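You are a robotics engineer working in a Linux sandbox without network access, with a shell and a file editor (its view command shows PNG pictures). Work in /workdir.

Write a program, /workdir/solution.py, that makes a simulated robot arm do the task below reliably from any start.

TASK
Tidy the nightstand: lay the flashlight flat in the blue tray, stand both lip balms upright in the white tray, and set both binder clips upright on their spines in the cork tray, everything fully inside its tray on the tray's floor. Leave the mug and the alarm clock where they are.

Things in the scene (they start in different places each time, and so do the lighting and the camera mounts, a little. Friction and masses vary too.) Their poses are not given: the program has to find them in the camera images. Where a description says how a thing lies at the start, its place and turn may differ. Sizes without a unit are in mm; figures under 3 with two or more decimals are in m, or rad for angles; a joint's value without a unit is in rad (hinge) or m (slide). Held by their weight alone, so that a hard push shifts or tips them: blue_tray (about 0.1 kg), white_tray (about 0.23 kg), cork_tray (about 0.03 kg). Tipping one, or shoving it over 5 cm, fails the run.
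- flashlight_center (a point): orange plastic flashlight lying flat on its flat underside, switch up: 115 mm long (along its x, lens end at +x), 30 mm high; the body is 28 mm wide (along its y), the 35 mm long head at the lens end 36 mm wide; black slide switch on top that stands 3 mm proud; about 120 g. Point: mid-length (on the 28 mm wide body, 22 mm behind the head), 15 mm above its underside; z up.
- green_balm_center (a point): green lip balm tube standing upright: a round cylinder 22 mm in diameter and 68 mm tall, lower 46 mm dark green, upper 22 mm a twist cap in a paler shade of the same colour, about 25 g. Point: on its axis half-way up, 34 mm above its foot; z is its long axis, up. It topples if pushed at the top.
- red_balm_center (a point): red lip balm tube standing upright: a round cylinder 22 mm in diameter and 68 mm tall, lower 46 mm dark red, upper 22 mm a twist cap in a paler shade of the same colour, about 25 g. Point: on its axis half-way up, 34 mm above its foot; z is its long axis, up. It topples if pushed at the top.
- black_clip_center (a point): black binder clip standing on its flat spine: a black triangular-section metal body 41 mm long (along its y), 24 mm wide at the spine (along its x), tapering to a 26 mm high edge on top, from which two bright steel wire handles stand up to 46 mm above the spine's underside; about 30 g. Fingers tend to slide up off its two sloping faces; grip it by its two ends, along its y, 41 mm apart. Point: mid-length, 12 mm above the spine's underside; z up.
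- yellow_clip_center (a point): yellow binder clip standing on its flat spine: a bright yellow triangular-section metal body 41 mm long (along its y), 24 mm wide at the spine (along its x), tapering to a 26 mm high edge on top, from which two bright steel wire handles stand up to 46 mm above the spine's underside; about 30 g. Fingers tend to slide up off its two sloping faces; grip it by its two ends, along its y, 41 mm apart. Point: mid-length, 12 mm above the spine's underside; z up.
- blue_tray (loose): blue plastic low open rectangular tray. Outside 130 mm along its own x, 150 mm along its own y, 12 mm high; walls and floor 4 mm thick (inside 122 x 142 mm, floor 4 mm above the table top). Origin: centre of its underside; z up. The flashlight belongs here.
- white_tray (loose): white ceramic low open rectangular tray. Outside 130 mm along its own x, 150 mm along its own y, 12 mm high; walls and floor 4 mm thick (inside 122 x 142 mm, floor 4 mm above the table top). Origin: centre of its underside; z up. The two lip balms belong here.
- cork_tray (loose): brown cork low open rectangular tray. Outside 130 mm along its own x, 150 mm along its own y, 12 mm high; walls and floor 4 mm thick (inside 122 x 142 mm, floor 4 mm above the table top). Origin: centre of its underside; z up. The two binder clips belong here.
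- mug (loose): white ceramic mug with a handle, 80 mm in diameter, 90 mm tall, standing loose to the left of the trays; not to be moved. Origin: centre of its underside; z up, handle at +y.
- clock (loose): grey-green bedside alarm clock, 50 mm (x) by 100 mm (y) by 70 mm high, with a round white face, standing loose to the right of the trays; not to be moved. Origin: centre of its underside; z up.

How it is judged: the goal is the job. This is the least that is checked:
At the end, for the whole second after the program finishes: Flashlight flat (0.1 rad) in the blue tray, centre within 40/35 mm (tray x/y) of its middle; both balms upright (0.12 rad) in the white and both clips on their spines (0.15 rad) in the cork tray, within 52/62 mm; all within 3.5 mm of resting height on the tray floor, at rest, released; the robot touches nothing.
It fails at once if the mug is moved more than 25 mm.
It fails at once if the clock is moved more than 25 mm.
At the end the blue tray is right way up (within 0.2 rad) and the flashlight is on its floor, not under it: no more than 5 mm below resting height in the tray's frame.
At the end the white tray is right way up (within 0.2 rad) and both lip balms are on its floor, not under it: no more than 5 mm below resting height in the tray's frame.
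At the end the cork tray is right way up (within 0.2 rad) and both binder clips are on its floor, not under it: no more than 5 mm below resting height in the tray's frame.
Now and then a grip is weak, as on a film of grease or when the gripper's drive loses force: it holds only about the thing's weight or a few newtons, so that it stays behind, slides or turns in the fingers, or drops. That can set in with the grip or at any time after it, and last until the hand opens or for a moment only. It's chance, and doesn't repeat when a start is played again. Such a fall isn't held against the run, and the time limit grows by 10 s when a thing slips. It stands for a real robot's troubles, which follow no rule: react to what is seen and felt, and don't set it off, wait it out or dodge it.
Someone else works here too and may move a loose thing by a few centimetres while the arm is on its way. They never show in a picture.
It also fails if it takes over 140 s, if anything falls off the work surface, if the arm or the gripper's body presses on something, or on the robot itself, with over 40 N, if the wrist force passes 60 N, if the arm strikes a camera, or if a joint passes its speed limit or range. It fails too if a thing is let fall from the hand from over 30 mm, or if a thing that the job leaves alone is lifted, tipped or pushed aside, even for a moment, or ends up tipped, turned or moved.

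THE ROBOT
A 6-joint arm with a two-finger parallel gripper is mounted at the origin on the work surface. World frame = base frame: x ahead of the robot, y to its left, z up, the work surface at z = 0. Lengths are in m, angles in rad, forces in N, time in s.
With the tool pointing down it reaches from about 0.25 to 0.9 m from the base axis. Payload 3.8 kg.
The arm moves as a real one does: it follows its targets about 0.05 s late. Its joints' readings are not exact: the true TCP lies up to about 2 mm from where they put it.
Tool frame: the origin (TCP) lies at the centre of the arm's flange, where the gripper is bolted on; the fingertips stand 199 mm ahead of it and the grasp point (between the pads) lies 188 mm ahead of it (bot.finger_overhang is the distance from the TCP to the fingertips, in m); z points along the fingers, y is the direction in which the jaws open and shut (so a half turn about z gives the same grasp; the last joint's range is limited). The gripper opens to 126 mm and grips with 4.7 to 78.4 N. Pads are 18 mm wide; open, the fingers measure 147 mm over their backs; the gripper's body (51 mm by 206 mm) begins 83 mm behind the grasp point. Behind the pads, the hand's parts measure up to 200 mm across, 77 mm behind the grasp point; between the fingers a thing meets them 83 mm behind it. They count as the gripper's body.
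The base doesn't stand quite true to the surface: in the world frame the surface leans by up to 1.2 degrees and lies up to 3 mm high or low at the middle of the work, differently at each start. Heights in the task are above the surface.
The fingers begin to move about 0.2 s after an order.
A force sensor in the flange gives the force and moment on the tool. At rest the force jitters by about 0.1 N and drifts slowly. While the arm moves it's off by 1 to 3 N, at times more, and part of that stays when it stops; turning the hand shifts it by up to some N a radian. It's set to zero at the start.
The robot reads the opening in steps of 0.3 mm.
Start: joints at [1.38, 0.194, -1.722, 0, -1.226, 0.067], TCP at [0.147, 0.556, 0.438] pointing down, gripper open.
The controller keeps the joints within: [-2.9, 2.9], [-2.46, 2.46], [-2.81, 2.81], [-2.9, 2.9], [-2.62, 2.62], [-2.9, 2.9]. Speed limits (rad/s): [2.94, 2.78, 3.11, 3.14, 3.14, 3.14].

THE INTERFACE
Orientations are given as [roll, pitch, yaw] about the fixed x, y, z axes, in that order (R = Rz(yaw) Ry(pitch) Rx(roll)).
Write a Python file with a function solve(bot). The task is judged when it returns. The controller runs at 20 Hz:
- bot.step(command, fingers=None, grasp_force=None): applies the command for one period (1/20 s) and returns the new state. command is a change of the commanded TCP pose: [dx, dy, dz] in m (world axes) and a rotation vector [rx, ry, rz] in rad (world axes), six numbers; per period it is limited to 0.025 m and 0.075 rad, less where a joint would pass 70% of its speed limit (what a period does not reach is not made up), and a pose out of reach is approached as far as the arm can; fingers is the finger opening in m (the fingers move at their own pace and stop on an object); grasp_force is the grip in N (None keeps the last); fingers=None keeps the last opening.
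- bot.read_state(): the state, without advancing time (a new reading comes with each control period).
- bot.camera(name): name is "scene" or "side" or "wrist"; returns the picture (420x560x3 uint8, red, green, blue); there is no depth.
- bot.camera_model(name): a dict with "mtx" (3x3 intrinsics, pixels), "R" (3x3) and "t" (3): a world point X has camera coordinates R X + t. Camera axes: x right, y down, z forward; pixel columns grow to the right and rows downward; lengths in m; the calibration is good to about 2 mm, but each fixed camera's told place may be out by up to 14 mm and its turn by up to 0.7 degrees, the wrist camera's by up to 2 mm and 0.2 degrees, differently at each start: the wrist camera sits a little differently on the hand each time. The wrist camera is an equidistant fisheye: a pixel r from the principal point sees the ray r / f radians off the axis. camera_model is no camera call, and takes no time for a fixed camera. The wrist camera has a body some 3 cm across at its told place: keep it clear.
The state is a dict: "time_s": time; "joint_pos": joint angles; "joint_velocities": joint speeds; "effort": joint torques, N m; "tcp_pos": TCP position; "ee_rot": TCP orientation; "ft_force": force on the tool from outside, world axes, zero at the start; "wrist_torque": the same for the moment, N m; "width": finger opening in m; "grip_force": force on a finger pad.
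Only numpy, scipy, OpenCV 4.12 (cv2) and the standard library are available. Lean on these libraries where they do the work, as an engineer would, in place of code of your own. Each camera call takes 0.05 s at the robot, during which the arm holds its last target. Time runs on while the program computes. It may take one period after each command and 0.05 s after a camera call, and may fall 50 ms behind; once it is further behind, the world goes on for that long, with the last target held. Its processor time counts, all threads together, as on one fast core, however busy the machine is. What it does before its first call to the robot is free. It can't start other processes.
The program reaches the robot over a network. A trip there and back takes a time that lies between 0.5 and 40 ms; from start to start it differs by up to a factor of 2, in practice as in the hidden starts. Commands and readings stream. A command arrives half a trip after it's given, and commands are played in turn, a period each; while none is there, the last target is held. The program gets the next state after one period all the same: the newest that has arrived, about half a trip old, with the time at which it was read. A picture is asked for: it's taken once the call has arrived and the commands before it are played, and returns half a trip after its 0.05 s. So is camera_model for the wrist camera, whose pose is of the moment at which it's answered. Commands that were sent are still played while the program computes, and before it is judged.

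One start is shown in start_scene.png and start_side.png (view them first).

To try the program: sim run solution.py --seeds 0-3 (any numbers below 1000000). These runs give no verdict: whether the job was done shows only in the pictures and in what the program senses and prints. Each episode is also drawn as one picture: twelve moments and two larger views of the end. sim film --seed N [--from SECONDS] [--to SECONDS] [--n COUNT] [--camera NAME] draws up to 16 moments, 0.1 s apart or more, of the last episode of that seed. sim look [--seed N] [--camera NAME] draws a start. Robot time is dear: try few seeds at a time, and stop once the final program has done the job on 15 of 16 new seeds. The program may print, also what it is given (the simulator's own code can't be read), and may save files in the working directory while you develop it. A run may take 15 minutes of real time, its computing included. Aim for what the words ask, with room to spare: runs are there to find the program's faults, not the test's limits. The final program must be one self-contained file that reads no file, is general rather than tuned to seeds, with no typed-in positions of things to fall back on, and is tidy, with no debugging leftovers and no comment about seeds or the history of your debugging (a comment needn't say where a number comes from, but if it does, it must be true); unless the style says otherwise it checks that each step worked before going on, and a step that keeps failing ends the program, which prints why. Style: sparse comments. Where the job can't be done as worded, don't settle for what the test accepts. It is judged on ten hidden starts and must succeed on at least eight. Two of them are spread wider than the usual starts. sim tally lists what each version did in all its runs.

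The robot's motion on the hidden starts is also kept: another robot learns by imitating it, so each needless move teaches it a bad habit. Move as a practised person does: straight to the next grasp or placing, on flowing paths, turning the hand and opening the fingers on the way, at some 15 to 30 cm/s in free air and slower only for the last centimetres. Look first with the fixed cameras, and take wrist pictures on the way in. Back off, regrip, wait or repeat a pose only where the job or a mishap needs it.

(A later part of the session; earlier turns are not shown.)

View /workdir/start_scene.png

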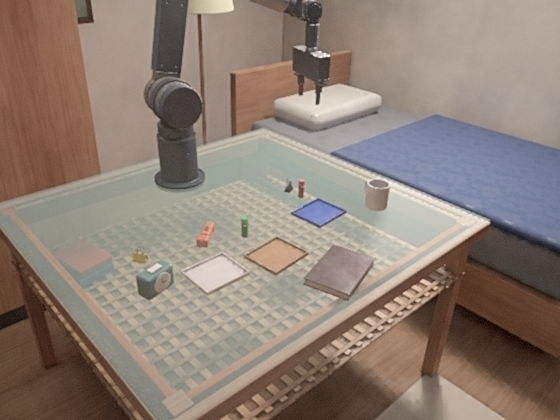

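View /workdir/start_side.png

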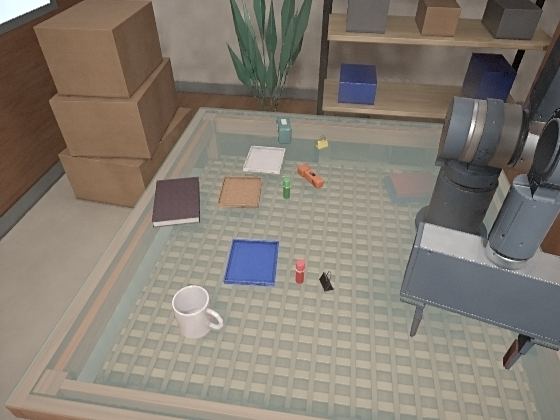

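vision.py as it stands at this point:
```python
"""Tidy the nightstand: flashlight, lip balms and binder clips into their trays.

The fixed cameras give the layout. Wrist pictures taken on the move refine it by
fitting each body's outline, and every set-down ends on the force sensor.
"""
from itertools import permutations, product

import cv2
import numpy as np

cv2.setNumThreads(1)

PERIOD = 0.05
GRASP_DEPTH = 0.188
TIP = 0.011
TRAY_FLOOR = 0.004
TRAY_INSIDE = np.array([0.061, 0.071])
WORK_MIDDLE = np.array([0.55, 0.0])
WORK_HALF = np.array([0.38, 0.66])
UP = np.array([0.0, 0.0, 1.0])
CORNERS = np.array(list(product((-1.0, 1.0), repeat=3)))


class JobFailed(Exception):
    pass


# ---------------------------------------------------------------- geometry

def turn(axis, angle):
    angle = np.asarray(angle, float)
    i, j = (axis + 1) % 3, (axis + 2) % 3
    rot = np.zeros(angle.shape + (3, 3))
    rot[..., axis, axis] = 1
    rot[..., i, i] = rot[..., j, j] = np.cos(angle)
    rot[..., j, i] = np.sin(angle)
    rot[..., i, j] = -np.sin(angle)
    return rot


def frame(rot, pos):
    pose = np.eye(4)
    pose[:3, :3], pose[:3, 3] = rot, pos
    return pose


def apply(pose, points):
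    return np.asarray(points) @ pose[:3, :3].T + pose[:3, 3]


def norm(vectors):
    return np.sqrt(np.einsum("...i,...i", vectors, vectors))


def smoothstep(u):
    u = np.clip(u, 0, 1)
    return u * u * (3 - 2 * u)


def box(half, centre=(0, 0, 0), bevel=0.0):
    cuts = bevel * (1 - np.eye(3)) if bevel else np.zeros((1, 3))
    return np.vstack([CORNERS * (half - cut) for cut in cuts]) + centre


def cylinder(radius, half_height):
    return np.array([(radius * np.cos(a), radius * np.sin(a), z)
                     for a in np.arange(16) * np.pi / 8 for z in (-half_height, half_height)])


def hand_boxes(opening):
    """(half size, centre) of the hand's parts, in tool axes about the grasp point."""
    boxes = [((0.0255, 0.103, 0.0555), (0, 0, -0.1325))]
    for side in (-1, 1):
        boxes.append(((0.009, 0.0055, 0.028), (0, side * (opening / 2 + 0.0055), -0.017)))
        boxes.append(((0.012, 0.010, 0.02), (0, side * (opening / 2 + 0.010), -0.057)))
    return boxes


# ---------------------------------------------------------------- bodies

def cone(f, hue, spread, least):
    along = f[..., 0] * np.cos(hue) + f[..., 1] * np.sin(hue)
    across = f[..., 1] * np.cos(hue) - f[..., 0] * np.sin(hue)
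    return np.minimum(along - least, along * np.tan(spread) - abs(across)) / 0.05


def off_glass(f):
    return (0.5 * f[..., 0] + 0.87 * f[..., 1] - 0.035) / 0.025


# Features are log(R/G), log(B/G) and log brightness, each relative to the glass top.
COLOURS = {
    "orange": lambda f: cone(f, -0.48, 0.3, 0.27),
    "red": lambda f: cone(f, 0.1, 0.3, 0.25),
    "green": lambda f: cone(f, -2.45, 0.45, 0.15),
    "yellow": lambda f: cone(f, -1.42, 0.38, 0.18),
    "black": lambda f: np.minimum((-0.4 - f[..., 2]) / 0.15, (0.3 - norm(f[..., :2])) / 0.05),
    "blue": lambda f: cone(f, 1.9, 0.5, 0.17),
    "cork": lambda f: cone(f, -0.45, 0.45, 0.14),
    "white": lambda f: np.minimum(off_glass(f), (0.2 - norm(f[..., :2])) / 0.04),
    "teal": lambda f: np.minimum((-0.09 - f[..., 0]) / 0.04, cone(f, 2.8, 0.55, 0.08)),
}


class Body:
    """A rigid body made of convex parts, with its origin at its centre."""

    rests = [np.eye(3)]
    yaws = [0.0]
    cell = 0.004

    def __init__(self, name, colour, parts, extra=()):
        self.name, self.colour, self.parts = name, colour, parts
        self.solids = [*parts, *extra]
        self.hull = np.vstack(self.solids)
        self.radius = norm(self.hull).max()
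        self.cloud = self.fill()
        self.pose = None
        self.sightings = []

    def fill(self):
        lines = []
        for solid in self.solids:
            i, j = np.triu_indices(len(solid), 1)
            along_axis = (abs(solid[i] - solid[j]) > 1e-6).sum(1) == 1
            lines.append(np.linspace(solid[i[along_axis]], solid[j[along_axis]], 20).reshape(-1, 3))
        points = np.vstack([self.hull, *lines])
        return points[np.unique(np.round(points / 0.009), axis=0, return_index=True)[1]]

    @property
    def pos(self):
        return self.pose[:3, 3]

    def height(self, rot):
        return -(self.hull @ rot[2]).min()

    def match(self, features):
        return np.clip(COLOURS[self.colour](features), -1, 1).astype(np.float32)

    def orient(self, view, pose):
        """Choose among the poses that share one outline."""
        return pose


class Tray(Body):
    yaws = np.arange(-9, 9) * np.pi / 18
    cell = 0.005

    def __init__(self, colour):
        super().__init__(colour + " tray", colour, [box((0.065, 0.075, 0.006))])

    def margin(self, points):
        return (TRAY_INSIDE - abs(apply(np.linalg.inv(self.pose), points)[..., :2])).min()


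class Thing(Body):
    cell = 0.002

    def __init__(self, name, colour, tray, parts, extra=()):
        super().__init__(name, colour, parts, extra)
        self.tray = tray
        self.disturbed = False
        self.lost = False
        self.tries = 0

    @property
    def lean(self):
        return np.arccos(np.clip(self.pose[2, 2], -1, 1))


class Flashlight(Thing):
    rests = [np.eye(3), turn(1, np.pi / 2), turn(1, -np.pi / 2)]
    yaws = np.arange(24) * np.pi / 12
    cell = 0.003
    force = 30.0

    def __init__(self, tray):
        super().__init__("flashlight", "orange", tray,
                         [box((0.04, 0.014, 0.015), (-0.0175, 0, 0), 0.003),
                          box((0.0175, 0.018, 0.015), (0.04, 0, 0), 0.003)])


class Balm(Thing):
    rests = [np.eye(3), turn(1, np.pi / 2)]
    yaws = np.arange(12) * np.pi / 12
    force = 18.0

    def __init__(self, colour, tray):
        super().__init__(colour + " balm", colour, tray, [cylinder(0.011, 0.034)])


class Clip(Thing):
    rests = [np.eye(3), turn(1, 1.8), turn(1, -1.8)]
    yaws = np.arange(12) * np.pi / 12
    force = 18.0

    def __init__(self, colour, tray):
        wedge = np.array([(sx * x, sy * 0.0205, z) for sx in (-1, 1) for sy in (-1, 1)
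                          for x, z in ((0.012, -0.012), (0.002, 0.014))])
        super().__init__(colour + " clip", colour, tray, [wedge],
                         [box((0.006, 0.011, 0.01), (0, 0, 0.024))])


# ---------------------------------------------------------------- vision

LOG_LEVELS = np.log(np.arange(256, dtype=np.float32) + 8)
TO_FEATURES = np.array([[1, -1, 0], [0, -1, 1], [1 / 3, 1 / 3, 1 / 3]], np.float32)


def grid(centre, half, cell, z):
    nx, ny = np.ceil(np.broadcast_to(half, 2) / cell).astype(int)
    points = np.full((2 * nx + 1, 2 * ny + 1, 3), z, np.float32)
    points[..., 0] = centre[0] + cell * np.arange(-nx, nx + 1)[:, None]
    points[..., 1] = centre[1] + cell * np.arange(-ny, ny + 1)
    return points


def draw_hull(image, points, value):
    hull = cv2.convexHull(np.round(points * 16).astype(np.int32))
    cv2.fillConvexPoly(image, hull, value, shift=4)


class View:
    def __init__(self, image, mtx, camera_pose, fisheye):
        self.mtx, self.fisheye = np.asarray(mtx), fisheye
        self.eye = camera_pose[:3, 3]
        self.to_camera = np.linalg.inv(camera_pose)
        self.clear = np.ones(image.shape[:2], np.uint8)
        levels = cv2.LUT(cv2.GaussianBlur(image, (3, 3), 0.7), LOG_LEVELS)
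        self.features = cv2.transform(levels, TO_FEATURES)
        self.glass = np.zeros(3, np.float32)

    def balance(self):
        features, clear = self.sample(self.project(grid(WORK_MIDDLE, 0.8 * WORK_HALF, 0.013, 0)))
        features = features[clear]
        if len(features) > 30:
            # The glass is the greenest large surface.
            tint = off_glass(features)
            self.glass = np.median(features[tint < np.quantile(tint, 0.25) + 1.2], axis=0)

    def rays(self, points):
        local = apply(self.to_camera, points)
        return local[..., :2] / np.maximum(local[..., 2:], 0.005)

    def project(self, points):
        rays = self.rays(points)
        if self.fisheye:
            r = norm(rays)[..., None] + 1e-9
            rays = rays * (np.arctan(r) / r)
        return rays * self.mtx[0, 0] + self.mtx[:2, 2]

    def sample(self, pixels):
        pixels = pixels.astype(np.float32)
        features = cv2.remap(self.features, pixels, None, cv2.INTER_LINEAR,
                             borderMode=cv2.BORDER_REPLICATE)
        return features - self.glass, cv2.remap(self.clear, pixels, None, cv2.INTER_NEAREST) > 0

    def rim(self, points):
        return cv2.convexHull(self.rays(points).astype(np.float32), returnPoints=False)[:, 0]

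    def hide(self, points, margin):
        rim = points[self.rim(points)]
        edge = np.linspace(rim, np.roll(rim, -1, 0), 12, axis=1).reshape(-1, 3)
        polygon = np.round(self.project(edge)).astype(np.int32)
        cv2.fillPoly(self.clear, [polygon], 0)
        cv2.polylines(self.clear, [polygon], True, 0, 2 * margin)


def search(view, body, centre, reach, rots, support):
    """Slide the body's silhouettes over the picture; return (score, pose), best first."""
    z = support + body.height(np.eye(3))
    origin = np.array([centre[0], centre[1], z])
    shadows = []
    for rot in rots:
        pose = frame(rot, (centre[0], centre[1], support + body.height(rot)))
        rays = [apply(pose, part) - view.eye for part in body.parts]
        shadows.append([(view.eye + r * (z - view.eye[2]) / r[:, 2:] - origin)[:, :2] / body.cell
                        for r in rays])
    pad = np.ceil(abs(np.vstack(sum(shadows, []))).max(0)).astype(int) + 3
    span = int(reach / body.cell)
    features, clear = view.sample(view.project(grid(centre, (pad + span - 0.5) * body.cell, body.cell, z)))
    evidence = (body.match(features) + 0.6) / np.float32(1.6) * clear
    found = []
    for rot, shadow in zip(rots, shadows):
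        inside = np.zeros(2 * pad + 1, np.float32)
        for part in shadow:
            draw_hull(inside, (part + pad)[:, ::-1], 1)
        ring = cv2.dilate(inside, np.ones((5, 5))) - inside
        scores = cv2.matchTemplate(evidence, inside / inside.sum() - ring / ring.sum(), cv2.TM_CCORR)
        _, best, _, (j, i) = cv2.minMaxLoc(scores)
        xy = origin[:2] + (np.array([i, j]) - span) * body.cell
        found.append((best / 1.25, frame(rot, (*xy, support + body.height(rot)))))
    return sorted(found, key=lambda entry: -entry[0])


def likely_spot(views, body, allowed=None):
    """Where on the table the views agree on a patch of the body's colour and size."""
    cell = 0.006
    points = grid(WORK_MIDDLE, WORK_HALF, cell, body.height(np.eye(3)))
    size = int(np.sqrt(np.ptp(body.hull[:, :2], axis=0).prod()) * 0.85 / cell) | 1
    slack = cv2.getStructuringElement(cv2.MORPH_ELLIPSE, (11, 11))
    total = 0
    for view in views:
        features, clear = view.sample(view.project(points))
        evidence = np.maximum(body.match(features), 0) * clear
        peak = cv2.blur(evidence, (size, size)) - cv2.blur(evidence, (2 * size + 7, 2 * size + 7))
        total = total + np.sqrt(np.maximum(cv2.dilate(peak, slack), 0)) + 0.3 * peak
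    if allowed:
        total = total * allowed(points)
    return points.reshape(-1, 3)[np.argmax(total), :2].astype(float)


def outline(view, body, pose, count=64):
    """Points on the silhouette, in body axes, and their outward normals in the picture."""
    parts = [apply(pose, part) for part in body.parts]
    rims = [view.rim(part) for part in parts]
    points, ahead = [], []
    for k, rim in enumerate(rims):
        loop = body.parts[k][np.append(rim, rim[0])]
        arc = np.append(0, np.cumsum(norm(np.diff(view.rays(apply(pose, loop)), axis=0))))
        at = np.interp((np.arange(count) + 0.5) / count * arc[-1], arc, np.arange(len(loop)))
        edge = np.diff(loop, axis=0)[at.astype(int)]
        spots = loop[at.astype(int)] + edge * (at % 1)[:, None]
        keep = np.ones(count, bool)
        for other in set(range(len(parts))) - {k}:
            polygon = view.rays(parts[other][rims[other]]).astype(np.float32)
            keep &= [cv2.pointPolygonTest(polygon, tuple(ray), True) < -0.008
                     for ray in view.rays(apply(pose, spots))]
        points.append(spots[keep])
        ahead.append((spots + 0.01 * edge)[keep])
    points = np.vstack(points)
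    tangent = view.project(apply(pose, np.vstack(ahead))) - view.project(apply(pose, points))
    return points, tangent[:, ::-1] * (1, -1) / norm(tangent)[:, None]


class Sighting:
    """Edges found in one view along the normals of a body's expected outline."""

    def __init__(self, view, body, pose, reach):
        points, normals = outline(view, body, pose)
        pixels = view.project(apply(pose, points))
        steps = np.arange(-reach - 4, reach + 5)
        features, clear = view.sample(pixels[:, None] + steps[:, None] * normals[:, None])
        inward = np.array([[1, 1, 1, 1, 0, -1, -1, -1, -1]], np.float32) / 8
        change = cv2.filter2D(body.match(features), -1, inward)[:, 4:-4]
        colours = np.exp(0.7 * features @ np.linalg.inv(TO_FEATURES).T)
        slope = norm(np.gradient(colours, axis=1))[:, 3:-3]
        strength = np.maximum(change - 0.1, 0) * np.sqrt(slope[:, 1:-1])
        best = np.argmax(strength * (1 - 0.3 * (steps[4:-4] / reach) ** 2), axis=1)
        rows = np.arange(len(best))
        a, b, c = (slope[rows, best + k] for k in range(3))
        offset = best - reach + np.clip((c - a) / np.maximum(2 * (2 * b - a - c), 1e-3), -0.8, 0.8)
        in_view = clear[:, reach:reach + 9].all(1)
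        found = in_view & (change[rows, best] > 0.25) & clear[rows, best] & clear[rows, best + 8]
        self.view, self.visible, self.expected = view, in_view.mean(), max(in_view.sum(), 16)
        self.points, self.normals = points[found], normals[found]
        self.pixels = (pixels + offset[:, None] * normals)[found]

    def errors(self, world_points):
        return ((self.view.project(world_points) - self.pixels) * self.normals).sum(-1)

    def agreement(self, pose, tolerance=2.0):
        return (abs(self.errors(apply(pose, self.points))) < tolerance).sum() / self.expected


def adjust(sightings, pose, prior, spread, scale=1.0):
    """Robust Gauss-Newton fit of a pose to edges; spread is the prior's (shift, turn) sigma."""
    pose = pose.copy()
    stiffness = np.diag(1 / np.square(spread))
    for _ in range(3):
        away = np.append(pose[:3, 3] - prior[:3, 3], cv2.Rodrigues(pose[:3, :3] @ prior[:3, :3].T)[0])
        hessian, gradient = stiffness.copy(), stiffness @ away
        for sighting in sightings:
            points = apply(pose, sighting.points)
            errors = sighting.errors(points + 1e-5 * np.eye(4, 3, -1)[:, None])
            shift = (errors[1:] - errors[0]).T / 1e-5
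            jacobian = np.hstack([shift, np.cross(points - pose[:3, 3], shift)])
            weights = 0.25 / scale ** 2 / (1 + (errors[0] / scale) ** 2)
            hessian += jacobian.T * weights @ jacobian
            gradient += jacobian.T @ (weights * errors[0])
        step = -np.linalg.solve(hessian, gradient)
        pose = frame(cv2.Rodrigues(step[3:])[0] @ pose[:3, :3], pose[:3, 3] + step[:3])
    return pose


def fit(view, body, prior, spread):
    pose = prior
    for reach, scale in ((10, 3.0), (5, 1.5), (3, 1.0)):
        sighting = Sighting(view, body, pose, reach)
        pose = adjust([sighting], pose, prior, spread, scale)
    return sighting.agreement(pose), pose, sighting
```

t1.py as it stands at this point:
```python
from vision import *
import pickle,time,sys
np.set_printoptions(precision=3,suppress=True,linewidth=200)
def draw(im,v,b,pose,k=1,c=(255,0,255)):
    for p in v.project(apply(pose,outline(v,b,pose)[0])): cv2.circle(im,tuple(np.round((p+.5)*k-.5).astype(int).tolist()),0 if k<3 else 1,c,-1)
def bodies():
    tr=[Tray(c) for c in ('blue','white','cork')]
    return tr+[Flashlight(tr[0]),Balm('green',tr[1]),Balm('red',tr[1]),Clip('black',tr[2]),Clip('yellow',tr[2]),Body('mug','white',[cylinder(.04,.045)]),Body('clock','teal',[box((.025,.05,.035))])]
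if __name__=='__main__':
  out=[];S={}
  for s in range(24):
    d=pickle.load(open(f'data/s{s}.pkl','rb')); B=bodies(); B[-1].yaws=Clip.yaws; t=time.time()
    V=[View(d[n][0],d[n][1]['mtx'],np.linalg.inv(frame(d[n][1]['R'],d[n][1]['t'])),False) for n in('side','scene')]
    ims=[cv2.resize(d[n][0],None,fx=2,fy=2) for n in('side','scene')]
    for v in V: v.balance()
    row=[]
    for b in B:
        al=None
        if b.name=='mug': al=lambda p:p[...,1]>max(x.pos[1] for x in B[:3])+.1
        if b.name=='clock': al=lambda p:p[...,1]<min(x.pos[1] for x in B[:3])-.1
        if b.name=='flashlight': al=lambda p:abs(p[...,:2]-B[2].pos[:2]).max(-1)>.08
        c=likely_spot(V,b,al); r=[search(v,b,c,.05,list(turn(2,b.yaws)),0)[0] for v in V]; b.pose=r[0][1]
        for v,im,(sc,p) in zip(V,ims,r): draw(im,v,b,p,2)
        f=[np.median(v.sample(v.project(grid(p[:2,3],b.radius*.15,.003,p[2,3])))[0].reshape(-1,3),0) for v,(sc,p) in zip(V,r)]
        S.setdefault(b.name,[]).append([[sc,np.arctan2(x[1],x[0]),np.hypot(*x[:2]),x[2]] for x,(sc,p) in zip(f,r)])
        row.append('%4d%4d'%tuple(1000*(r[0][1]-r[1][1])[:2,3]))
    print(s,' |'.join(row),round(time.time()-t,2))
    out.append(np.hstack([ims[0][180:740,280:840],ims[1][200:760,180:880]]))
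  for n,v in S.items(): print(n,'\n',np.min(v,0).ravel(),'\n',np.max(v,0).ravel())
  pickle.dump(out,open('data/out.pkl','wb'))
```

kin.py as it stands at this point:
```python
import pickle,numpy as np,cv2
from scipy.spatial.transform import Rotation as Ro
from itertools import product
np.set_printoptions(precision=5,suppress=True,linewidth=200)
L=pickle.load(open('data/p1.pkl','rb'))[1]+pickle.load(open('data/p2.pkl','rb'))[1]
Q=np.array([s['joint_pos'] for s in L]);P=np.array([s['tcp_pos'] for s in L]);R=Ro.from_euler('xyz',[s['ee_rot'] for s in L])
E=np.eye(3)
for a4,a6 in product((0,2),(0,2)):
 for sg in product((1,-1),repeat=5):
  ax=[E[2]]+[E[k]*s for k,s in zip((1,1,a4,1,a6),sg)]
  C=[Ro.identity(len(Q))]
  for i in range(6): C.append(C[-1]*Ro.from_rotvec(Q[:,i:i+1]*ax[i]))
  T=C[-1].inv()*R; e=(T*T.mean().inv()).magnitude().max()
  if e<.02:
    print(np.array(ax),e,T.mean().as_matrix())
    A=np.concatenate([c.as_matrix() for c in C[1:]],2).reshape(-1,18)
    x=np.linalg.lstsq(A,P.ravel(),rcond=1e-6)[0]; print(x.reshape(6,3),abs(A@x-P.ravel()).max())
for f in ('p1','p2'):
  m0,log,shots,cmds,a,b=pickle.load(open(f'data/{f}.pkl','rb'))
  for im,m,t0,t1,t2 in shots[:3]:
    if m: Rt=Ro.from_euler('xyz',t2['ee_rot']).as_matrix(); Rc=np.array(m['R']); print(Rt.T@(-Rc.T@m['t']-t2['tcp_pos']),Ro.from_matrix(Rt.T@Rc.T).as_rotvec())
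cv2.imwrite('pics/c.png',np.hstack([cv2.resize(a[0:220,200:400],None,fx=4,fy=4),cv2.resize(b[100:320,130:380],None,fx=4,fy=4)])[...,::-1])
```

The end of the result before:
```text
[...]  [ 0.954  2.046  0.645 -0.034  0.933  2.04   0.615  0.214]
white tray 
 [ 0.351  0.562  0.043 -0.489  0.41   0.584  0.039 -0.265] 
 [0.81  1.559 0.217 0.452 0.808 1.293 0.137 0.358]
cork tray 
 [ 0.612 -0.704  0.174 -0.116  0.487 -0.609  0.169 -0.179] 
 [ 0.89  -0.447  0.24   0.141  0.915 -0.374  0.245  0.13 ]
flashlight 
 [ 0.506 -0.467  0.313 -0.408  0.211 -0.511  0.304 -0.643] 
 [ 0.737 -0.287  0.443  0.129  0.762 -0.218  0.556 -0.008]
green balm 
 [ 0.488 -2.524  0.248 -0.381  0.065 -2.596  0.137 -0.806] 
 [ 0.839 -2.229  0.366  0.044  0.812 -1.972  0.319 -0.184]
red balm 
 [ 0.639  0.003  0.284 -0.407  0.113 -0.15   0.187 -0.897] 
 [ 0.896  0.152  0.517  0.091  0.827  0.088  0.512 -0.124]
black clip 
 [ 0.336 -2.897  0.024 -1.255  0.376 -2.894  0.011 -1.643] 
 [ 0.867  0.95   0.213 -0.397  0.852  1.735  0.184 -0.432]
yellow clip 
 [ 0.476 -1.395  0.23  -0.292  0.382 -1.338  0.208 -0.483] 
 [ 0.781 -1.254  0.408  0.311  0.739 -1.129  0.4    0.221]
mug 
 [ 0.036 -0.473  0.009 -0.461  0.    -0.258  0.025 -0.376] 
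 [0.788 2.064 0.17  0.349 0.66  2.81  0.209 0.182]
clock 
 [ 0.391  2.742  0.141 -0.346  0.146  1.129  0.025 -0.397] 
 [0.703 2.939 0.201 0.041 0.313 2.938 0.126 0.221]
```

```bash
cd /workdir; python3 -c "
import pickle,cv2,numpy as np
o=pickle.load(open('data/out.pkl','rb'));cv2.imwrite('pics/w.png',np.vstack([o[i] for i in (3,7,22)])[...,::-1])"
```

View /workdir/pics/w.png

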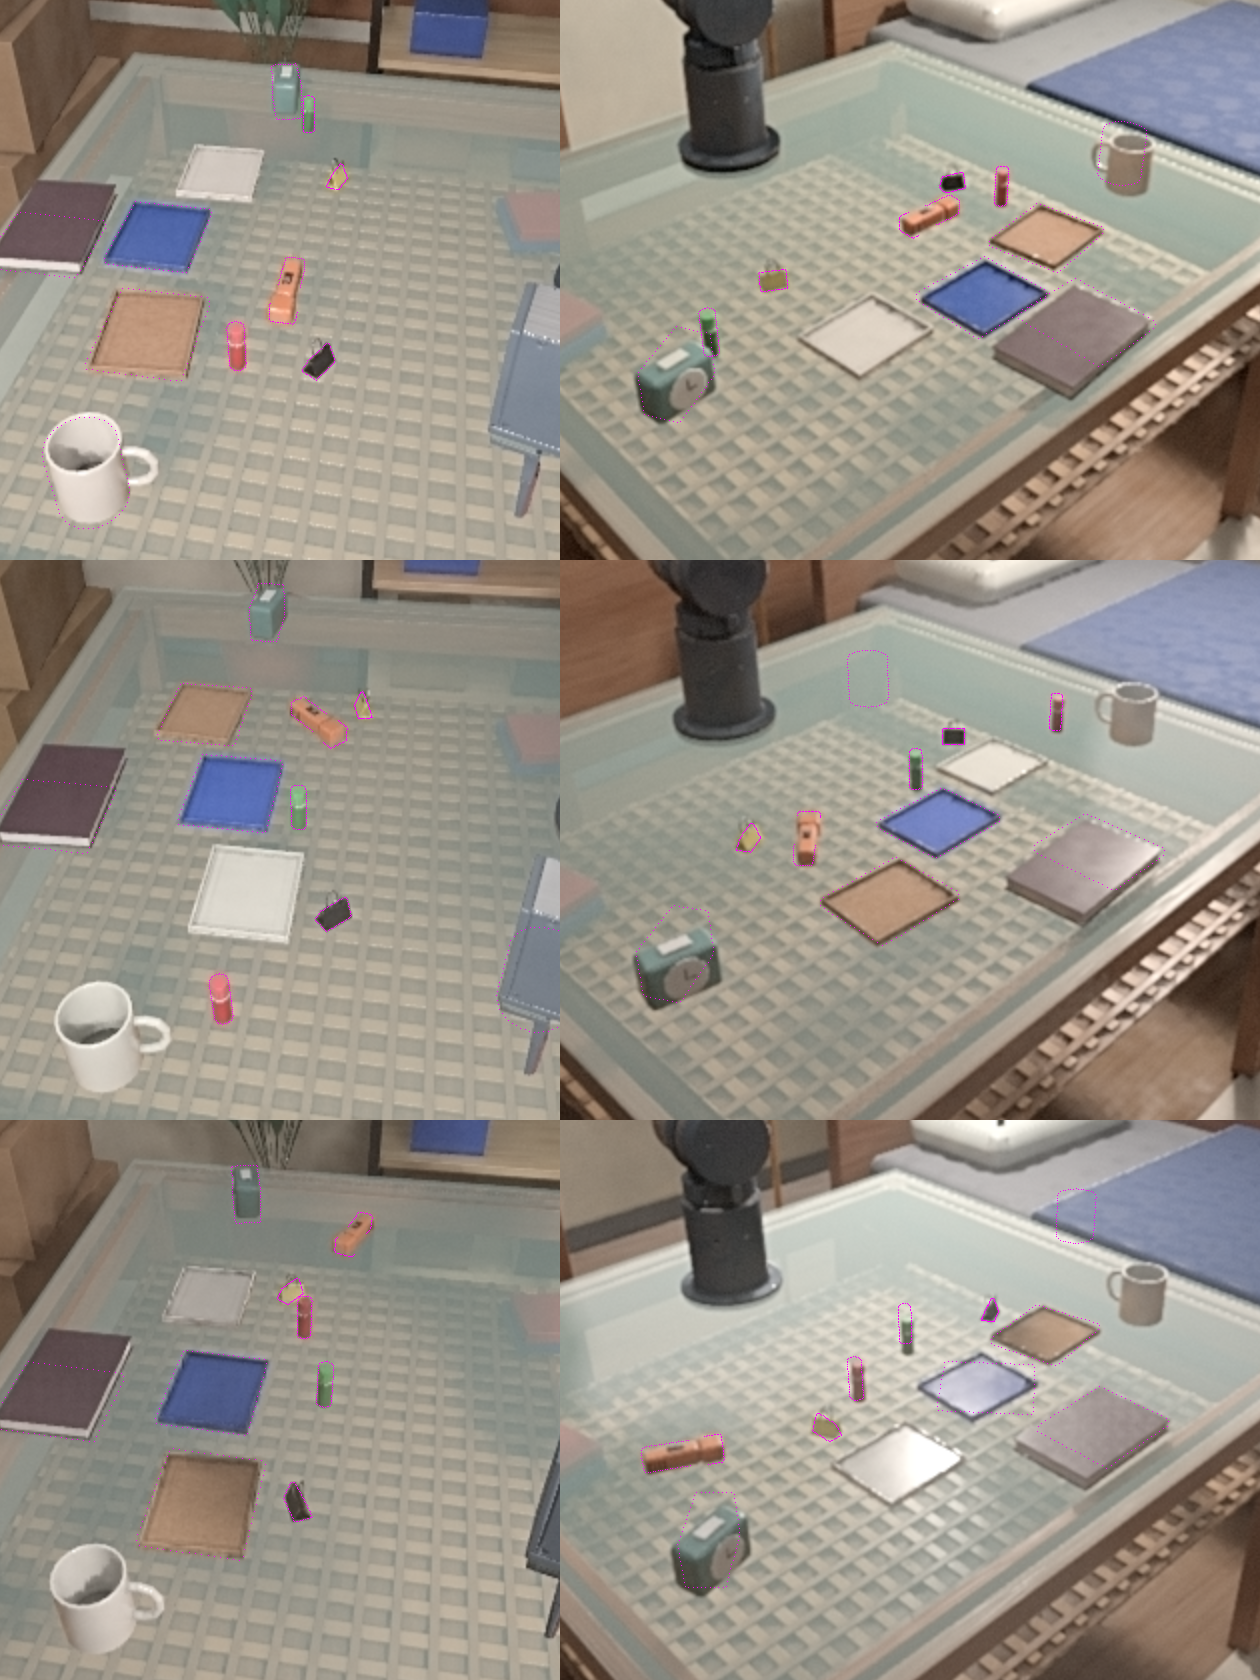

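```bash
cd /workdir; python3 - <<'E'
s=open('vision.py').read()
s=s.replace('''    "white": lambda f: np.minimum(off_glass(f), (0.2 - norm(f[..., :2])) / 0.04),
''','''    "white": lambda f: neutral(f, np.minimum(off_glass(f), 1.5) + np.minimum(f[..., 2] - 0.08, 0.25) / 0.14),
    "glaze": lambda f: neutral(f, 0.6 * off_glass(f) + np.maximum(abs(f[..., 2]) - 0.12, 0) / 0.12),
''')
s=s.replace('''# Features are log''','''def neutral(f, score):
    return np.minimum(score, (0.2 - norm(f[..., :2])) / 0.04)


# Features are log''')
s=s.replace('cone(f, -0.48, 0.3, 0.27)','cone(f, -0.44, 0.3, 0.27)').replace('cone(f, 0.1, 0.3, 0.25)','cone(f, 0.08, 0.3, 0.18)').replace('cone(f, -2.45, 0.45, 0.15)','cone(f, -2.35, 0.5, 0.12)').replace('cone(f, -1.42, 0.38, 0.18)','cone(f, -1.34, 0.38, 0.16)').replace('cone(f, 1.9, 0.5, 0.17)','cone(f, 1.85, 0.5, 0.13)').replace('cone(f, -0.45, 0.45, 0.14)','cone(f, -0.5, 0.45, 0.12)')
s=s.replace("def likely_spot(views, body, allowed=None):","def likely_spots(views, body, allowed):")
s=s.replace('''    if allowed:
        total = total * allowed(points)
    return points.reshape(-1, 3)[np.argmax(total), :2].astype(float)
''','''    total = total * allowed(points)
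    least = max(0.7 * total.max(), 0.1)
    spots = []
    while len(spots) < 3 and total.max() > least:
        spots.append(points.reshape(-1, 3)[np.argmax(total), :2].astype(float))
        total[norm(points[..., :2] - spots[-1]) < 0.06 + body.radius / 2] = 0
    return spots
''')
s=s.replace('''# ---------------------------------------------------------------- bodies
''','''def hand_pose(q):
    """Frame at the grasp point for q = (x, y, z, yaw, pitch); pitch 0 points down."""
    q = np.asarray(q)
    pose = np.zeros(q.shape[:-1] + (4, 4))
    pose[..., :3, :3] = turn(2, q[..., 3]) @ turn(1, q[..., 4]) @ turn(0, np.pi)
    pose[..., :3, 3], pose[..., 3, 3] = q[..., :3], 1
    return pose


def joint_angles(q):
    """Elbow-up inverse kinematics for rows of q; the small wrist offset is iterated."""
    pose = hand_pose(q)
    rot = pose[:, :3, :3]
    wrist = pose[:, :3, 3] - (GRASP_DEPTH + WRIST_LENGTH) * rot[:, :, 2]
    axis = turn(2, np.arctan2(wrist[:, 1], wrist[:, 0]))[:, :, 1]
    for _ in range(4):
        x, y, z = (wrist - WRIST_OFFSET * axis - SHOULDER * UP).T
        r = np.sqrt(np.maximum(x * x + y * y - ARM_OFFSET ** 2, 1e-6))
        base = np.arctan2(y, x) - np.arctan2(ARM_OFFSET, r)
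        cosine = (r * r + z * z - UPPER_ARM ** 2 - FOREARM ** 2) / (2 * UPPER_ARM * FOREARM)
        bend = np.arccos(np.clip(cosine, -1, 1))
        lift = np.arctan2(r, z) - np.arctan2(FOREARM * np.sin(bend), UPPER_ARM + FOREARM * np.cos(bend))
        forearm = turn(2, base) @ turn(1, lift + bend)
        rest = forearm.transpose(0, 2, 1) @ rot @ turn(2, np.pi)
        roll = np.arctan2(rest[:, 1, 2], rest[:, 0, 2])
        axis = (forearm @ turn(2, roll))[:, :, 1]
    return np.stack([base, lift, -bend, roll, -np.arccos(np.clip(rest[:, 2, 2], -1, 1)),
                     np.arctan2(rest[:, 2, 1], -rest[:, 2, 0])], axis=1)


def arm_points(joints, hand):
    lift, reach = turn(2, joints[0]) @ turn(1, [joints[1], joints[1] - joints[2]])
    elbow = SHOULDER * UP + UPPER_ARM * lift[:, 2]
    return [np.zeros(3), SHOULDER * UP, elbow, elbow + FOREARM * reach[:, 2],
            apply(hand, -GRASP_DEPTH * UP)]


# ---------------------------------------------------------------- bodies
''')
s=s.replace('''TRAY_FLOOR =''','''SHOULDER, UPPER_ARM, FOREARM, WRIST_LENGTH = 0.3096, 0.4598, 0.5157, 0.1487
ARM_OFFSET, WRIST_OFFSET = 0.0154, -0.054
TRAY_FLOOR =''',1)
open('vision.py','w').write(s)
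s=open('t1.py').read()
s=s.replace("al=None","al=lambda p:1").replace("c=likely_spot(V,b,al); r=[search(v,b,c,.05,list(turn(2,b.yaws)),0)[0] for v in V];","r=max([[search(v,b,c,.055,list(turn(2,b.yaws)),0)[0] for v in V] for c in likely_spots(V,b,al)],key=lambda r:r[0][0]+r[1][0]);")
s=s.replace("    for v in V: v.balance()","""    for v in V:
        for h,c in hand_boxes(.126): v.hide(apply(hp(d['state']),box(h,c)),14)
        v.balance()""").replace("def bodies","""def hp(s):
    r=s['ee_rot'];R=turn(2,r[2])@turn(1,r[1])@turn(0,r[0]); return frame(R,s['tcp_pos']+.188*R[:,2])
def bodies""")
open('t1.py','w').write(s)
E
export OPENBLAS_NUM_THREADS=1; python3 t1.py
cat > t2.py <<'E'
from t1 import *
m0,log,shots,cmds,a,b=pickle.load(open('data/p1.pkl','rb'))
mount=np.linalg.inv(hp(log[0]))@np.linalg.inv(frame(m0['R'],m0['t']))
print(joint_angles(np.array([[*hp(log[0])[:3,3],1.313,0]])),log[0]['joint_pos'])
d=pickle.load(open('data/s0.pkl','rb')); B=bodies()[:8]
V=[View(d[n][0],d[n][1]['mtx'],np.linalg.inv(frame(d[n][1]['R'],d[n][1]['t'])),False) for n in('side','scene')]
for v in V: v.balance()
for b in B: b.pose=search(V[0],b,likely_spots(V,b,lambda p:1)[0],.05,list(turn(2,b.yaws)),0)[0][1]
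out=[];R=[]
for k,(im,m,t0,t1,t2) in enumerate(shots):
    t=time.time();H=hp(t1); v=View(im,m0['mtx'],H@mount,True)
    for h,c in hand_boxes(t1['width']): v.hide(apply(H,box(h,c)),4)
    v.balance(); print(k,time.time()-t,v.glass); im=im.copy(); im[v.clear==0,2]=120
    for b in B:
        if Sighting(v,b,b.pose,3).visible<.45: continue
        t=time.time(); sc,p=search(v,b,b.pos,.06,list(turn(2,b.yaws)),0)[0]; ta=time.time()
        q,p,si=fit(v,b,p,[.02,.02,.008,1e-4,1e-4,.3]); draw(im,v,b,p)
        for x in si.pixels: im[int(round(x[1])),int(round(x[0]))]=(0,255,255)
        R.append(f"{b.name:12} {k:2} {sc:.2f} {q:.2f} vis {si.visible:.2f} {(1000*(p[:3,3]-UP*b.height(np.eye(3)))).round(1)} {np.arctan2(p[1,0],p[0,0]):.3f} moved {(1000*(H-hp(t0))[:3,3]).round(1)} {ta-t:.3f} {time.time()-ta:.3f}")
    if m: out.append(im)
print('\n'.join(sorted(R)))
cv2.imwrite('pics/w.png',np.vstack([np.hstack(out[i:i+3]) for i in range(0,9,3)])[...,::-1])
E
python3 t2.py
```

View /workdir/pics/w.png

```text
0   40 -40 |  20  -9 |  20 -20 |  35 -30 |  34 -22 |  28  -7 |  32  -2 |  50 -56 | 104 -32 |  24  16 0.39
1  -20  15 | -10   0 | -15  10 | -15  -3 | -10   2 | -14  10 |  -6   0 |  -8   0 |  40  -4 | -12   0 0.44
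2   30 -10 |  15  20 |  25  15 |  18  24 |  35  -8 |  34 -10 |  24   3 |  16  26 | -48 -39 |  16  36 0.41
3    0  15 |   5 -15 |  -5  10 | -12  11 | -14   2 |  -8  17 | -12  22 | -16   8 |  40   0 |   0  -8 0.41
4   25 -20 |  40  -5 |  25   0 |  33   0 |  36 -18 |  45  -7 |  34 -10 |  38 -24 |   8 -84 |  44   4 0.4
5   10   5 |   5  15 |  -5  25 |   6   0 |  10  12 |   8  10 |   0  38 |   8  13 |  24 -20 |   0  48 0.41
6   10   5 | -10 -10 |  10   0 |   9   3 |   6  -2 |  12  -4 |  14  -4 |   4   0 |  24 -44 |  28 -20 0.44
7   25 -20 |  35 -30 |  15  -5 |  21  -6 |  30 -27 |  32 -43 |  28 -30 |  18  -4 | -72 -35 |  44  -8 0.38
8  -40  -4 | -45 -10 | -45  20 | -47  18 | -43 -10 | -44   0 | -48   4 | -42  -4 |-104 -20 |   0 -31 0.38
9   15  10 |  15  20 |   5  35 |  21  39 |  24  19 |  20   8 |  18  16 |  26   0 |  12  -4 |  12  40 0.38
10   -5  14 |   5 -15 |  -5  10 |   6  -3 |  14 -30 |   2  -9 |   0   8 |  -4  10 |  40 -68 |  16   0 0.44
11   30  20 |  35   5 |  30   9 |  30   6 |  28  10 |  26  12 |  22  20 |  30   2 |  -8 -16 |  44 -12 0.5
12  -15  24 |  -5 -10 | -15  15 | -15   6 | -26  25 |  -8   4 | -20  21 | -32  40 | -16  19 |  12 -24 0.41
13  -15   5 | -10 -10 | -15  10 | -15   9 | -10  -2 | -10  -4 | -12  -2 | -14  -2 |  -4  -4 |   0   0 0.44
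14   30 -20 |  35 -25 |  30 -15 |  27 -15 |  32 -23 |  28 -16 |  30 -20 |  30 -16 | -28 -20 |  48 -27 0.43
15  -15   4 | -25  25 | -10   5 | -18  23 |   0 -16 |  -8  -2 | -18  16 | -22  24 |   8 -35 | -12  32 0.33
16    0 -10 |   0 -35 |   5 -35 |   9 -36 |   4 -26 |   8 -32 |   2 -27 |   8 -36 |   0 -27 |  12 -44 0.28
17   -5 -15 |  15 -25 |   0 -15 | -18 -12 |   2 -16 | -10  -4 |  -4 -10 |   0 -18 | -60 -64 |   8  -8 0.27
18  -15  14 | -10 -10 | -20  15 | -24  14 | -20   4 | -18  18 | -20  18 | -20  13 | -16  -8 | -24  36 0.26
19   40 -10 |  45   0 |  40 -15 |  48 -20 |  40   0 |  43 -10 |  42 -10 |  40  -5 |   8 -68 |  44  27 0.38
20   10   5 |  -5   0 |   0   0 |  12 -24 |  -4   2 |   6 -12 |  28 -70 |  -8   8 |  48 -11 |  32 -32 0.3
21   -5 -10 |   0   0 | -10   5 |   6  -3 |   2  -3 |   8  -4 |   2   4 |   4  -8 |   4 -92 |   8   8 0.29
22    5   4 |  10  -5 |   0  -5 |  12 -12 |  18 -20 |  10  -6 |   6 -10 |  10 -10 |  88 -12 |  24   0 0.34
23   15 -15 |   5 -25 |   5 -15 |  12 -20 |  16 -20 |   6 -16 |   6  -8 |  22 -32 | -56 -76 |  36 -16 0.26
blue tray 
 [ 0.674  1.906  0.487 -0.363  0.099  1.514  0.091 -0.29 ] 
 [ 0.953  2.046  0.644 -0.034  0.925  2.038  0.615  0.249]
white tray 
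 [0.575 0.919 0.034 0.168 0.489 0.671 0.031 0.189] 
 [0.923 1.739 0.067 0.452 0.836 1.293 0.068 0.356]
cork tray 
 [ 0.793 -0.703  0.174 -0.113  0.649 -0.609  0.17  -0.176] 
 [ 0.891 -0.447  0.24   0.139  0.92  -0.374  0.245  0.13 ]
flashlight 
 [ 0.521 -0.468  0.313 -0.408  0.214 -0.511  0.284 -0.643] 
 [ 0.761 -0.287  0.443  0.129  0.764 -0.218  0.556 -0.008]
green balm 
 [ 0.398 -2.516  0.248 -0.391  0.178 -2.597  0.096 -0.851] 
 [ 0.807 -2.229  0.382  0.044  0.794 -1.973  0.319 -0.184]
red balm 
 [ 0.656 -0.014  0.284 -0.34   0.387 -0.129  0.203 -0.81 ] 
 [ 0.862  0.152  0.528  0.085  0.845  0.064  0.517 -0.215]
black clip 
 [ 0.294 -0.535  0.035 -1.255  0.519 -2.86   0.011 -1.643] 
 [ 0.867  3.036  0.17  -0.397  0.852  1.735  0.287 -0.589]
yellow clip 
 [ 0.574 -1.395  0.23  -0.292  0.482 -1.34   0.208 -0.483] 
 [ 0.801 -1.254  0.408  0.311  0.793 -1.129  0.4    0.221]
mug 
 [ 0.181  0.351  0.016 -0.476  0.066 -0.335  0.012 -0.414] 
 [0.802 1.542 0.079 0.342 0.541 2.179 0.135 0.24 ]
clock 
 [ 0.391  2.742  0.141 -0.346  0.146  1.129  0.025 -0.397] 
 [0.703 2.939 0.201 0.041 0.313 2.938 0.126 0.221]
[[ 1.38   0.193 -1.726 -0.    -1.223  0.067]] [ 1.38   0.194 -1.724  0.    -1.226  0.067]
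0 0.0045108795166015625 [ 0.007 -0.095  4.971]
1 0.005104541778564453 [-0.006 -0.091  4.973]
2 0.002971172332763672 [ 0.008 -0.095  4.981]
3 0.00415802001953125 [ 0.016 -0.099  4.996]
4 0.0034503936767578125 [ 0.019 -0.099  4.976]
5 0.002635478973388672 [ 0.018 -0.098  4.999]
6 0.0030395984649658203 [-0.002 -0.097  4.966]
7 0.0043179988861083984 [ 0.02  -0.1    4.991]
8 0.004006624221801758 [-0.001 -0.089  5.019]
9 0.004360198974609375 [ 0.005 -0.092  4.969]
10 0.0076296329498291016 [-0.002 -0.091  4.915]
11 0.005764484405517578 [ 0.013 -0.096  4.985]
12 0.005616426467895508 [ 0.019 -0.097  5.02 ]
13 0.005062580108642578 [ 0.019 -0.097  5.021]
black clip   11 0.73 0.97 vis 1.00 [ 339.7 -254.5   -0.5] 1.163 moved [ 0.  0. -0.] 0.005 0.008
black clip   12 0.72 0.95 vis 1.00 [ 339.9 -254.9   -0.4] 1.161 moved [-0.  0. -0.] 0.006 0.007
black clip   13 0.72 0.92 vis 1.00 [ 340.2 -255.    -0.6] 1.161 moved [ 0.4 -0.2  0.2] 0.005 0.007
blue tray     0 0.54 1.00 vis 0.53 [527.2 346.3   5.6] -0.028 moved [ 0. -0.  0.] 0.012 0.006
blue tray     2 0.55 0.88 vis 0.52 [530.6 335.9   6.9] -0.038 moved [  4.1 -13.5   2.8] 0.009 0.004
blue tray     3 0.74 0.59 vis 0.61 [521.  333.4  -0.1] -1.612 moved [  1.6 -10.    1. ] 0.012 0.006
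blue tray     4 0.57 0.68 vis 0.58 [517.4 343.   -0.2] -1.606 moved [-0.  0. -0.] 0.012 0.007
cork tray     7 0.51 0.94 vis 0.52 [628.6 128.6   0.4] 0.053 moved [-0.   0.   0.1] 0.013 0.007
cork tray     8 0.70 1.00 vis 0.62 [628.6 126.5   1.2] 0.055 moved [-0.  0. -0.] 0.014 0.007
cork tray     9 0.62 1.00 vis 0.58 [630.8 118.6   2.1] 0.053 moved [  3.  -13.9  -0. ] 0.014 0.006
flashlight    2 0.70 0.65 vis 1.00 [437.7  47.4   0.7] -3.118 moved [  4.1 -13.5   2.8] 0.016 0.010
flashlight    3 0.70 0.96 vis 0.90 [435.4  53.2  -3.4] 0.119 moved [  1.6 -10.    1. ] 0.016 0.006
flashlight    4 0.61 0.66 vis 0.91 [434.6  63.   -1.9] -3.108 moved [-0.  0. -0.] 0.021 0.008
flashlight    5 0.51 0.94 vis 0.80 [431.8  62.2  -9.2] 0.122 moved [ -2.2  -0.5 -13.7] 0.015 0.007
flashlight    6 0.48 0.88 vis 0.73 [434.2  62.4  -1.5] 0.117 moved [0.1 0.  0. ] 0.016 0.009
flashlight    7 0.43 0.88 vis 0.65 [430.9  67.1  -9.4] 0.110 moved [-0.   0.   0.1] 0.019 0.006
green balm    3 0.80 1.00 vis 1.00 [468.8 -44.6  -0.3] 0.035 moved [  1.6 -10.    1. ] 0.002 0.004
green balm    4 0.81 0.97 vis 1.00 [468.6 -36.4  -1.9] 0.478 moved [-0.  0. -0.] 0.003 0.005
green balm    5 0.83 0.97 vis 1.00 [466.7 -36.5 -10.9] 0.584 moved [ -2.2  -0.5 -13.7] 0.003 0.004
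green balm    6 0.76 0.88 vis 1.00 [469.3 -36.9  -1.3] 0.017 moved [0.1 0.  0. ] 0.004 0.006
green balm    7 0.73 0.81 vis 1.00 [467.9 -35.2  -2.8] 0.273 moved [-0.   0.   0.1] 0.002 0.004
green balm   11 0.62 0.76 vis 0.78 [471.2 -25.5  -2.7] 0.535 moved [ 0.  0. -0.] 0.006 0.007
red balm      4 0.65 1.00 vis 0.66 [ 521.4 -135.    -0.7] 0.497 moved [-0.  0. -0.] 0.003 0.004
red balm      5 0.27 1.00 vis 0.38 [ 519.5 -130.2   -3.6] 0.397 moved [ -2.2  -0.5 -13.7] 0.003 0.004
red balm      7 0.81 0.98 vis 1.00 [ 521.4 -135.    -2. ] -0.028 moved [-0.   0.   0.1] 0.002 0.004
red balm     11 0.73 0.97 vis 1.00 [ 525.  -128.1   -5.3] 0.060 moved [ 0.  0. -0.] 0.005 0.008
red balm     12 0.74 0.98 vis 1.00 [ 524.3 -129.    -2.5] 0.253 moved [-0.  0. -0.] 0.006 0.006
red balm     13 0.72 0.98 vis 1.00 [ 525.1 -128.8   -2.9] 0.544 moved [ 0.4 -0.2  0.2] 0.005 0.007
white tray    8 0.16 0.48 vis 0.39 [ 667.2 -129.4   -0. ] -1.615 moved [-0.  0. -0.] 0.012 0.007
white tray    9 0.73 0.93 vis 0.88 [ 683.9 -143.6   -1.7] 0.033 moved [  3.  -13.9  -0. ] 0.014 0.009
white tray   10 0.67 0.57 vis 0.72 [ 690.5 -131.7   -1.4] 0.040 moved [-0. -0. -0.] 0.014 0.006
yellow clip   0 0.83 1.00 vis 1.00 [350.2 353.1   2.5] 2.458 moved [ 0. -0.  0.] 0.004 0.006
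yellow clip   1 0.83 0.91 vis 1.00 [351.7 354.4   7.3] 2.441 moved [0.  0.  0.1] 0.004 0.006
yellow clip   2 0.91 0.97 vis 1.00 [354.6 346.6   7.5] 2.413 moved [  4.1 -13.5   2.8] 0.004 0.006
yellow clip   3 0.54 0.92 vis 0.59 [349.5 356.5  -1. ] -0.639 moved [  1.6 -10.    1. ] 0.003 0.005
```

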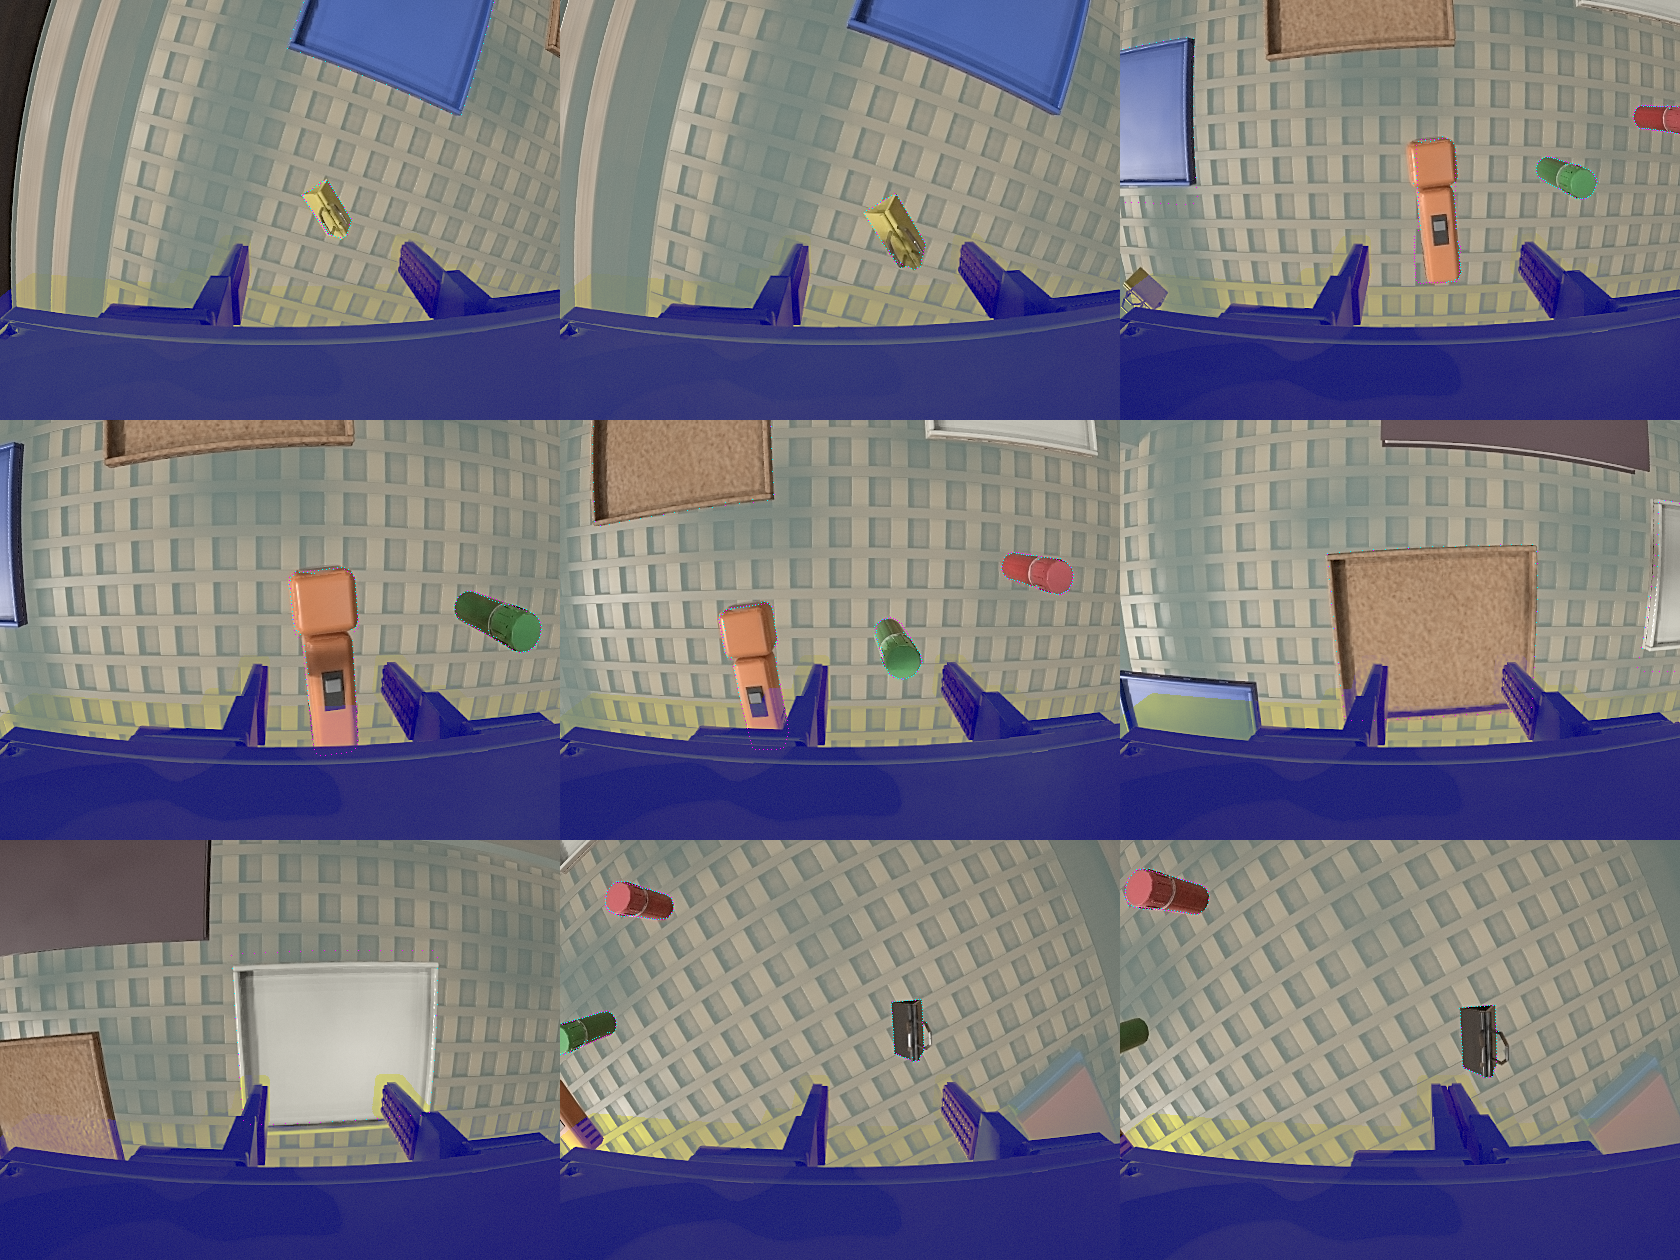

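```bash
cd /workdir; export OPENBLAS_NUM_THREADS=1; sed -i "s/Body('mug','white'/Body('mug','glaze'/" t1.py; python3 t1.py | awk -F'|' 'NF>5{printf "%s |",$9} NF<5{print}' | grep -A2 -E "mug|\|"
sed -e 's/^out=\[\];R=\[\]/out=[];R=[];SS=[]/' -e 's/^        R.append/        if m and q>.75: SS.append((b,p,si,k))\n        R.append/' t2.py | grep -v "^print" > t3.py; cat >> t3.py <<'E'
from scipy.optimize import least_squares
bs=list({s[0]:0 for s in SS}); P0={s[0]:s[1] for s in SS}
def res(x,mask):
    c=x[:11]*mask; r=[x[:11]/[.05,.05,10,10,.0012,.0012,.0012,.002,.002,.002,1]]
    for b,p,si,k in SS:
        y=x[11+4*bs.index(b):][:4]; Rr=p[:3,:3] if isinstance(b,Balm) else turn(2,y[3])@P0[b][:3,:3]
        l=apply(si.view.to_camera,si.points@Rr.T+P0[b][:3,3]+y[:3])@cv2.Rodrigues(c[7:10])[0].T+c[4:7]
        rr=norm(l[:,:2])[:,None]; th=np.arctan2(rr,l[:,2:]); px=l[:,:2]/rr*th*(1+c[0]+c[1]*th**2)*si.view.mtx[0,0]+si.view.mtx[:2,2]+c[2:4]
        r.append(((px-si.pixels)*si.normals).sum(1)+c[10])
    return np.concatenate(r)
for mask in ([0]*11,[0]*4+[1]*7,[1,0,0,0]+[1]*7,[0,1,0,0]+[1]*7,[1]*11):
    o=least_squares(res,np.zeros(11+4*len(bs)),args=(np.array(mask),),loss='soft_l1',x_scale='jac'); print(round(o.cost),np.median(abs(o.fun)),o.x[:4],o.x[4:10]*1000,o.x[10])
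    print([(b.name,round(1000*float(P0[b][2,3]+o.x[13+4*i]-b.height(np.eye(3))),1)) for i,b in enumerate(bs)])
E
python3 t3.py | tail -10
```

```text
   4  -4  | -12   4  |  40 -40  |   4   4  |   8  20  |  20 -12  |  16  -8  |   0  24  | -80  84  |  12   0  |   0  -8  |  32  12  | -16  27  |  -8   0  |  36 -40  |   0 -16  |   4 -24  |   4 -23  | -16  -8  |  40 -28  |  -8   4  |   4 -15  |  -8  16  |  -8 -19  |blue tray 
 [ 0.674  1.906  0.487 -0.363  0.099  1.514  0.091 -0.29 ] 
 [ 0.953  2.046  0.644 -0.034  0.925  2.038  0.615  0.249]
--
mug 
 [ 0.452  0.344  0.015 -0.476  0.188 -0.414  0.062 -0.349] 
 [0.716 2.003 0.08  0.22  0.606 1.348 0.166 0.193]
448 0.4914826084791978 [0. 0. 0. 0.] [0. 0. 0. 0. 0. 0.] 0.0
[('blue tray', 5.9), ('yellow clip', 6.4), ('green balm', 2.1), ('red balm', 2.3), ('flashlight', 2.3), ('cork tray', 2.4), ('black clip', -0.7)]
293 0.38735071002473354 [0. 0. 0. 0.] [ -0.89    1.956   0.303 -10.577  -2.267  -4.043] -0.6018805786032485
[('blue tray', 8.6), ('yellow clip', 12.0), ('green balm', 2.4), ('red balm', 1.1), ('flashlight', 2.3), ('cork tray', 2.6), ('black clip', 4.9)]
291 0.37757616480622974 [ 0.007  0.     0.    -0.   ] [ -0.411   1.279   0.268 -11.742  -2.949  -4.019] -0.5914769265516785
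[('blue tray', 6.5), ('yellow clip', 10.3), ('green balm', 0.8), ('red balm', -0.3), ('flashlight', 0.5), ('cork tray', 0.4), ('black clip', 3.2)]
293 0.3885133278469861 [ 0.    -0.001 -0.     0.   ] [ -0.88    1.875   0.299 -10.559  -2.317  -4.049] -0.6024566970426168
[('blue tray', 8.7), ('yellow clip', 12.0), ('green balm', 2.5), ('red balm', 1.2), ('flashlight', 2.3), ('cork tray', 2.7), ('black clip', 5.0)]
277 0.34329529627130273 [ 0.013 -0.004 -1.507  5.238] [-0.488 -0.401 -0.024  0.115  0.357 -4.054] -0.566858968492508
[('blue tray', 4.5), ('yellow clip', 8.6), ('green balm', -0.2), ('red balm', -1.4), ('flashlight', -1.1), ('cork tray', -1.5), ('black clip', 1.6)]
```

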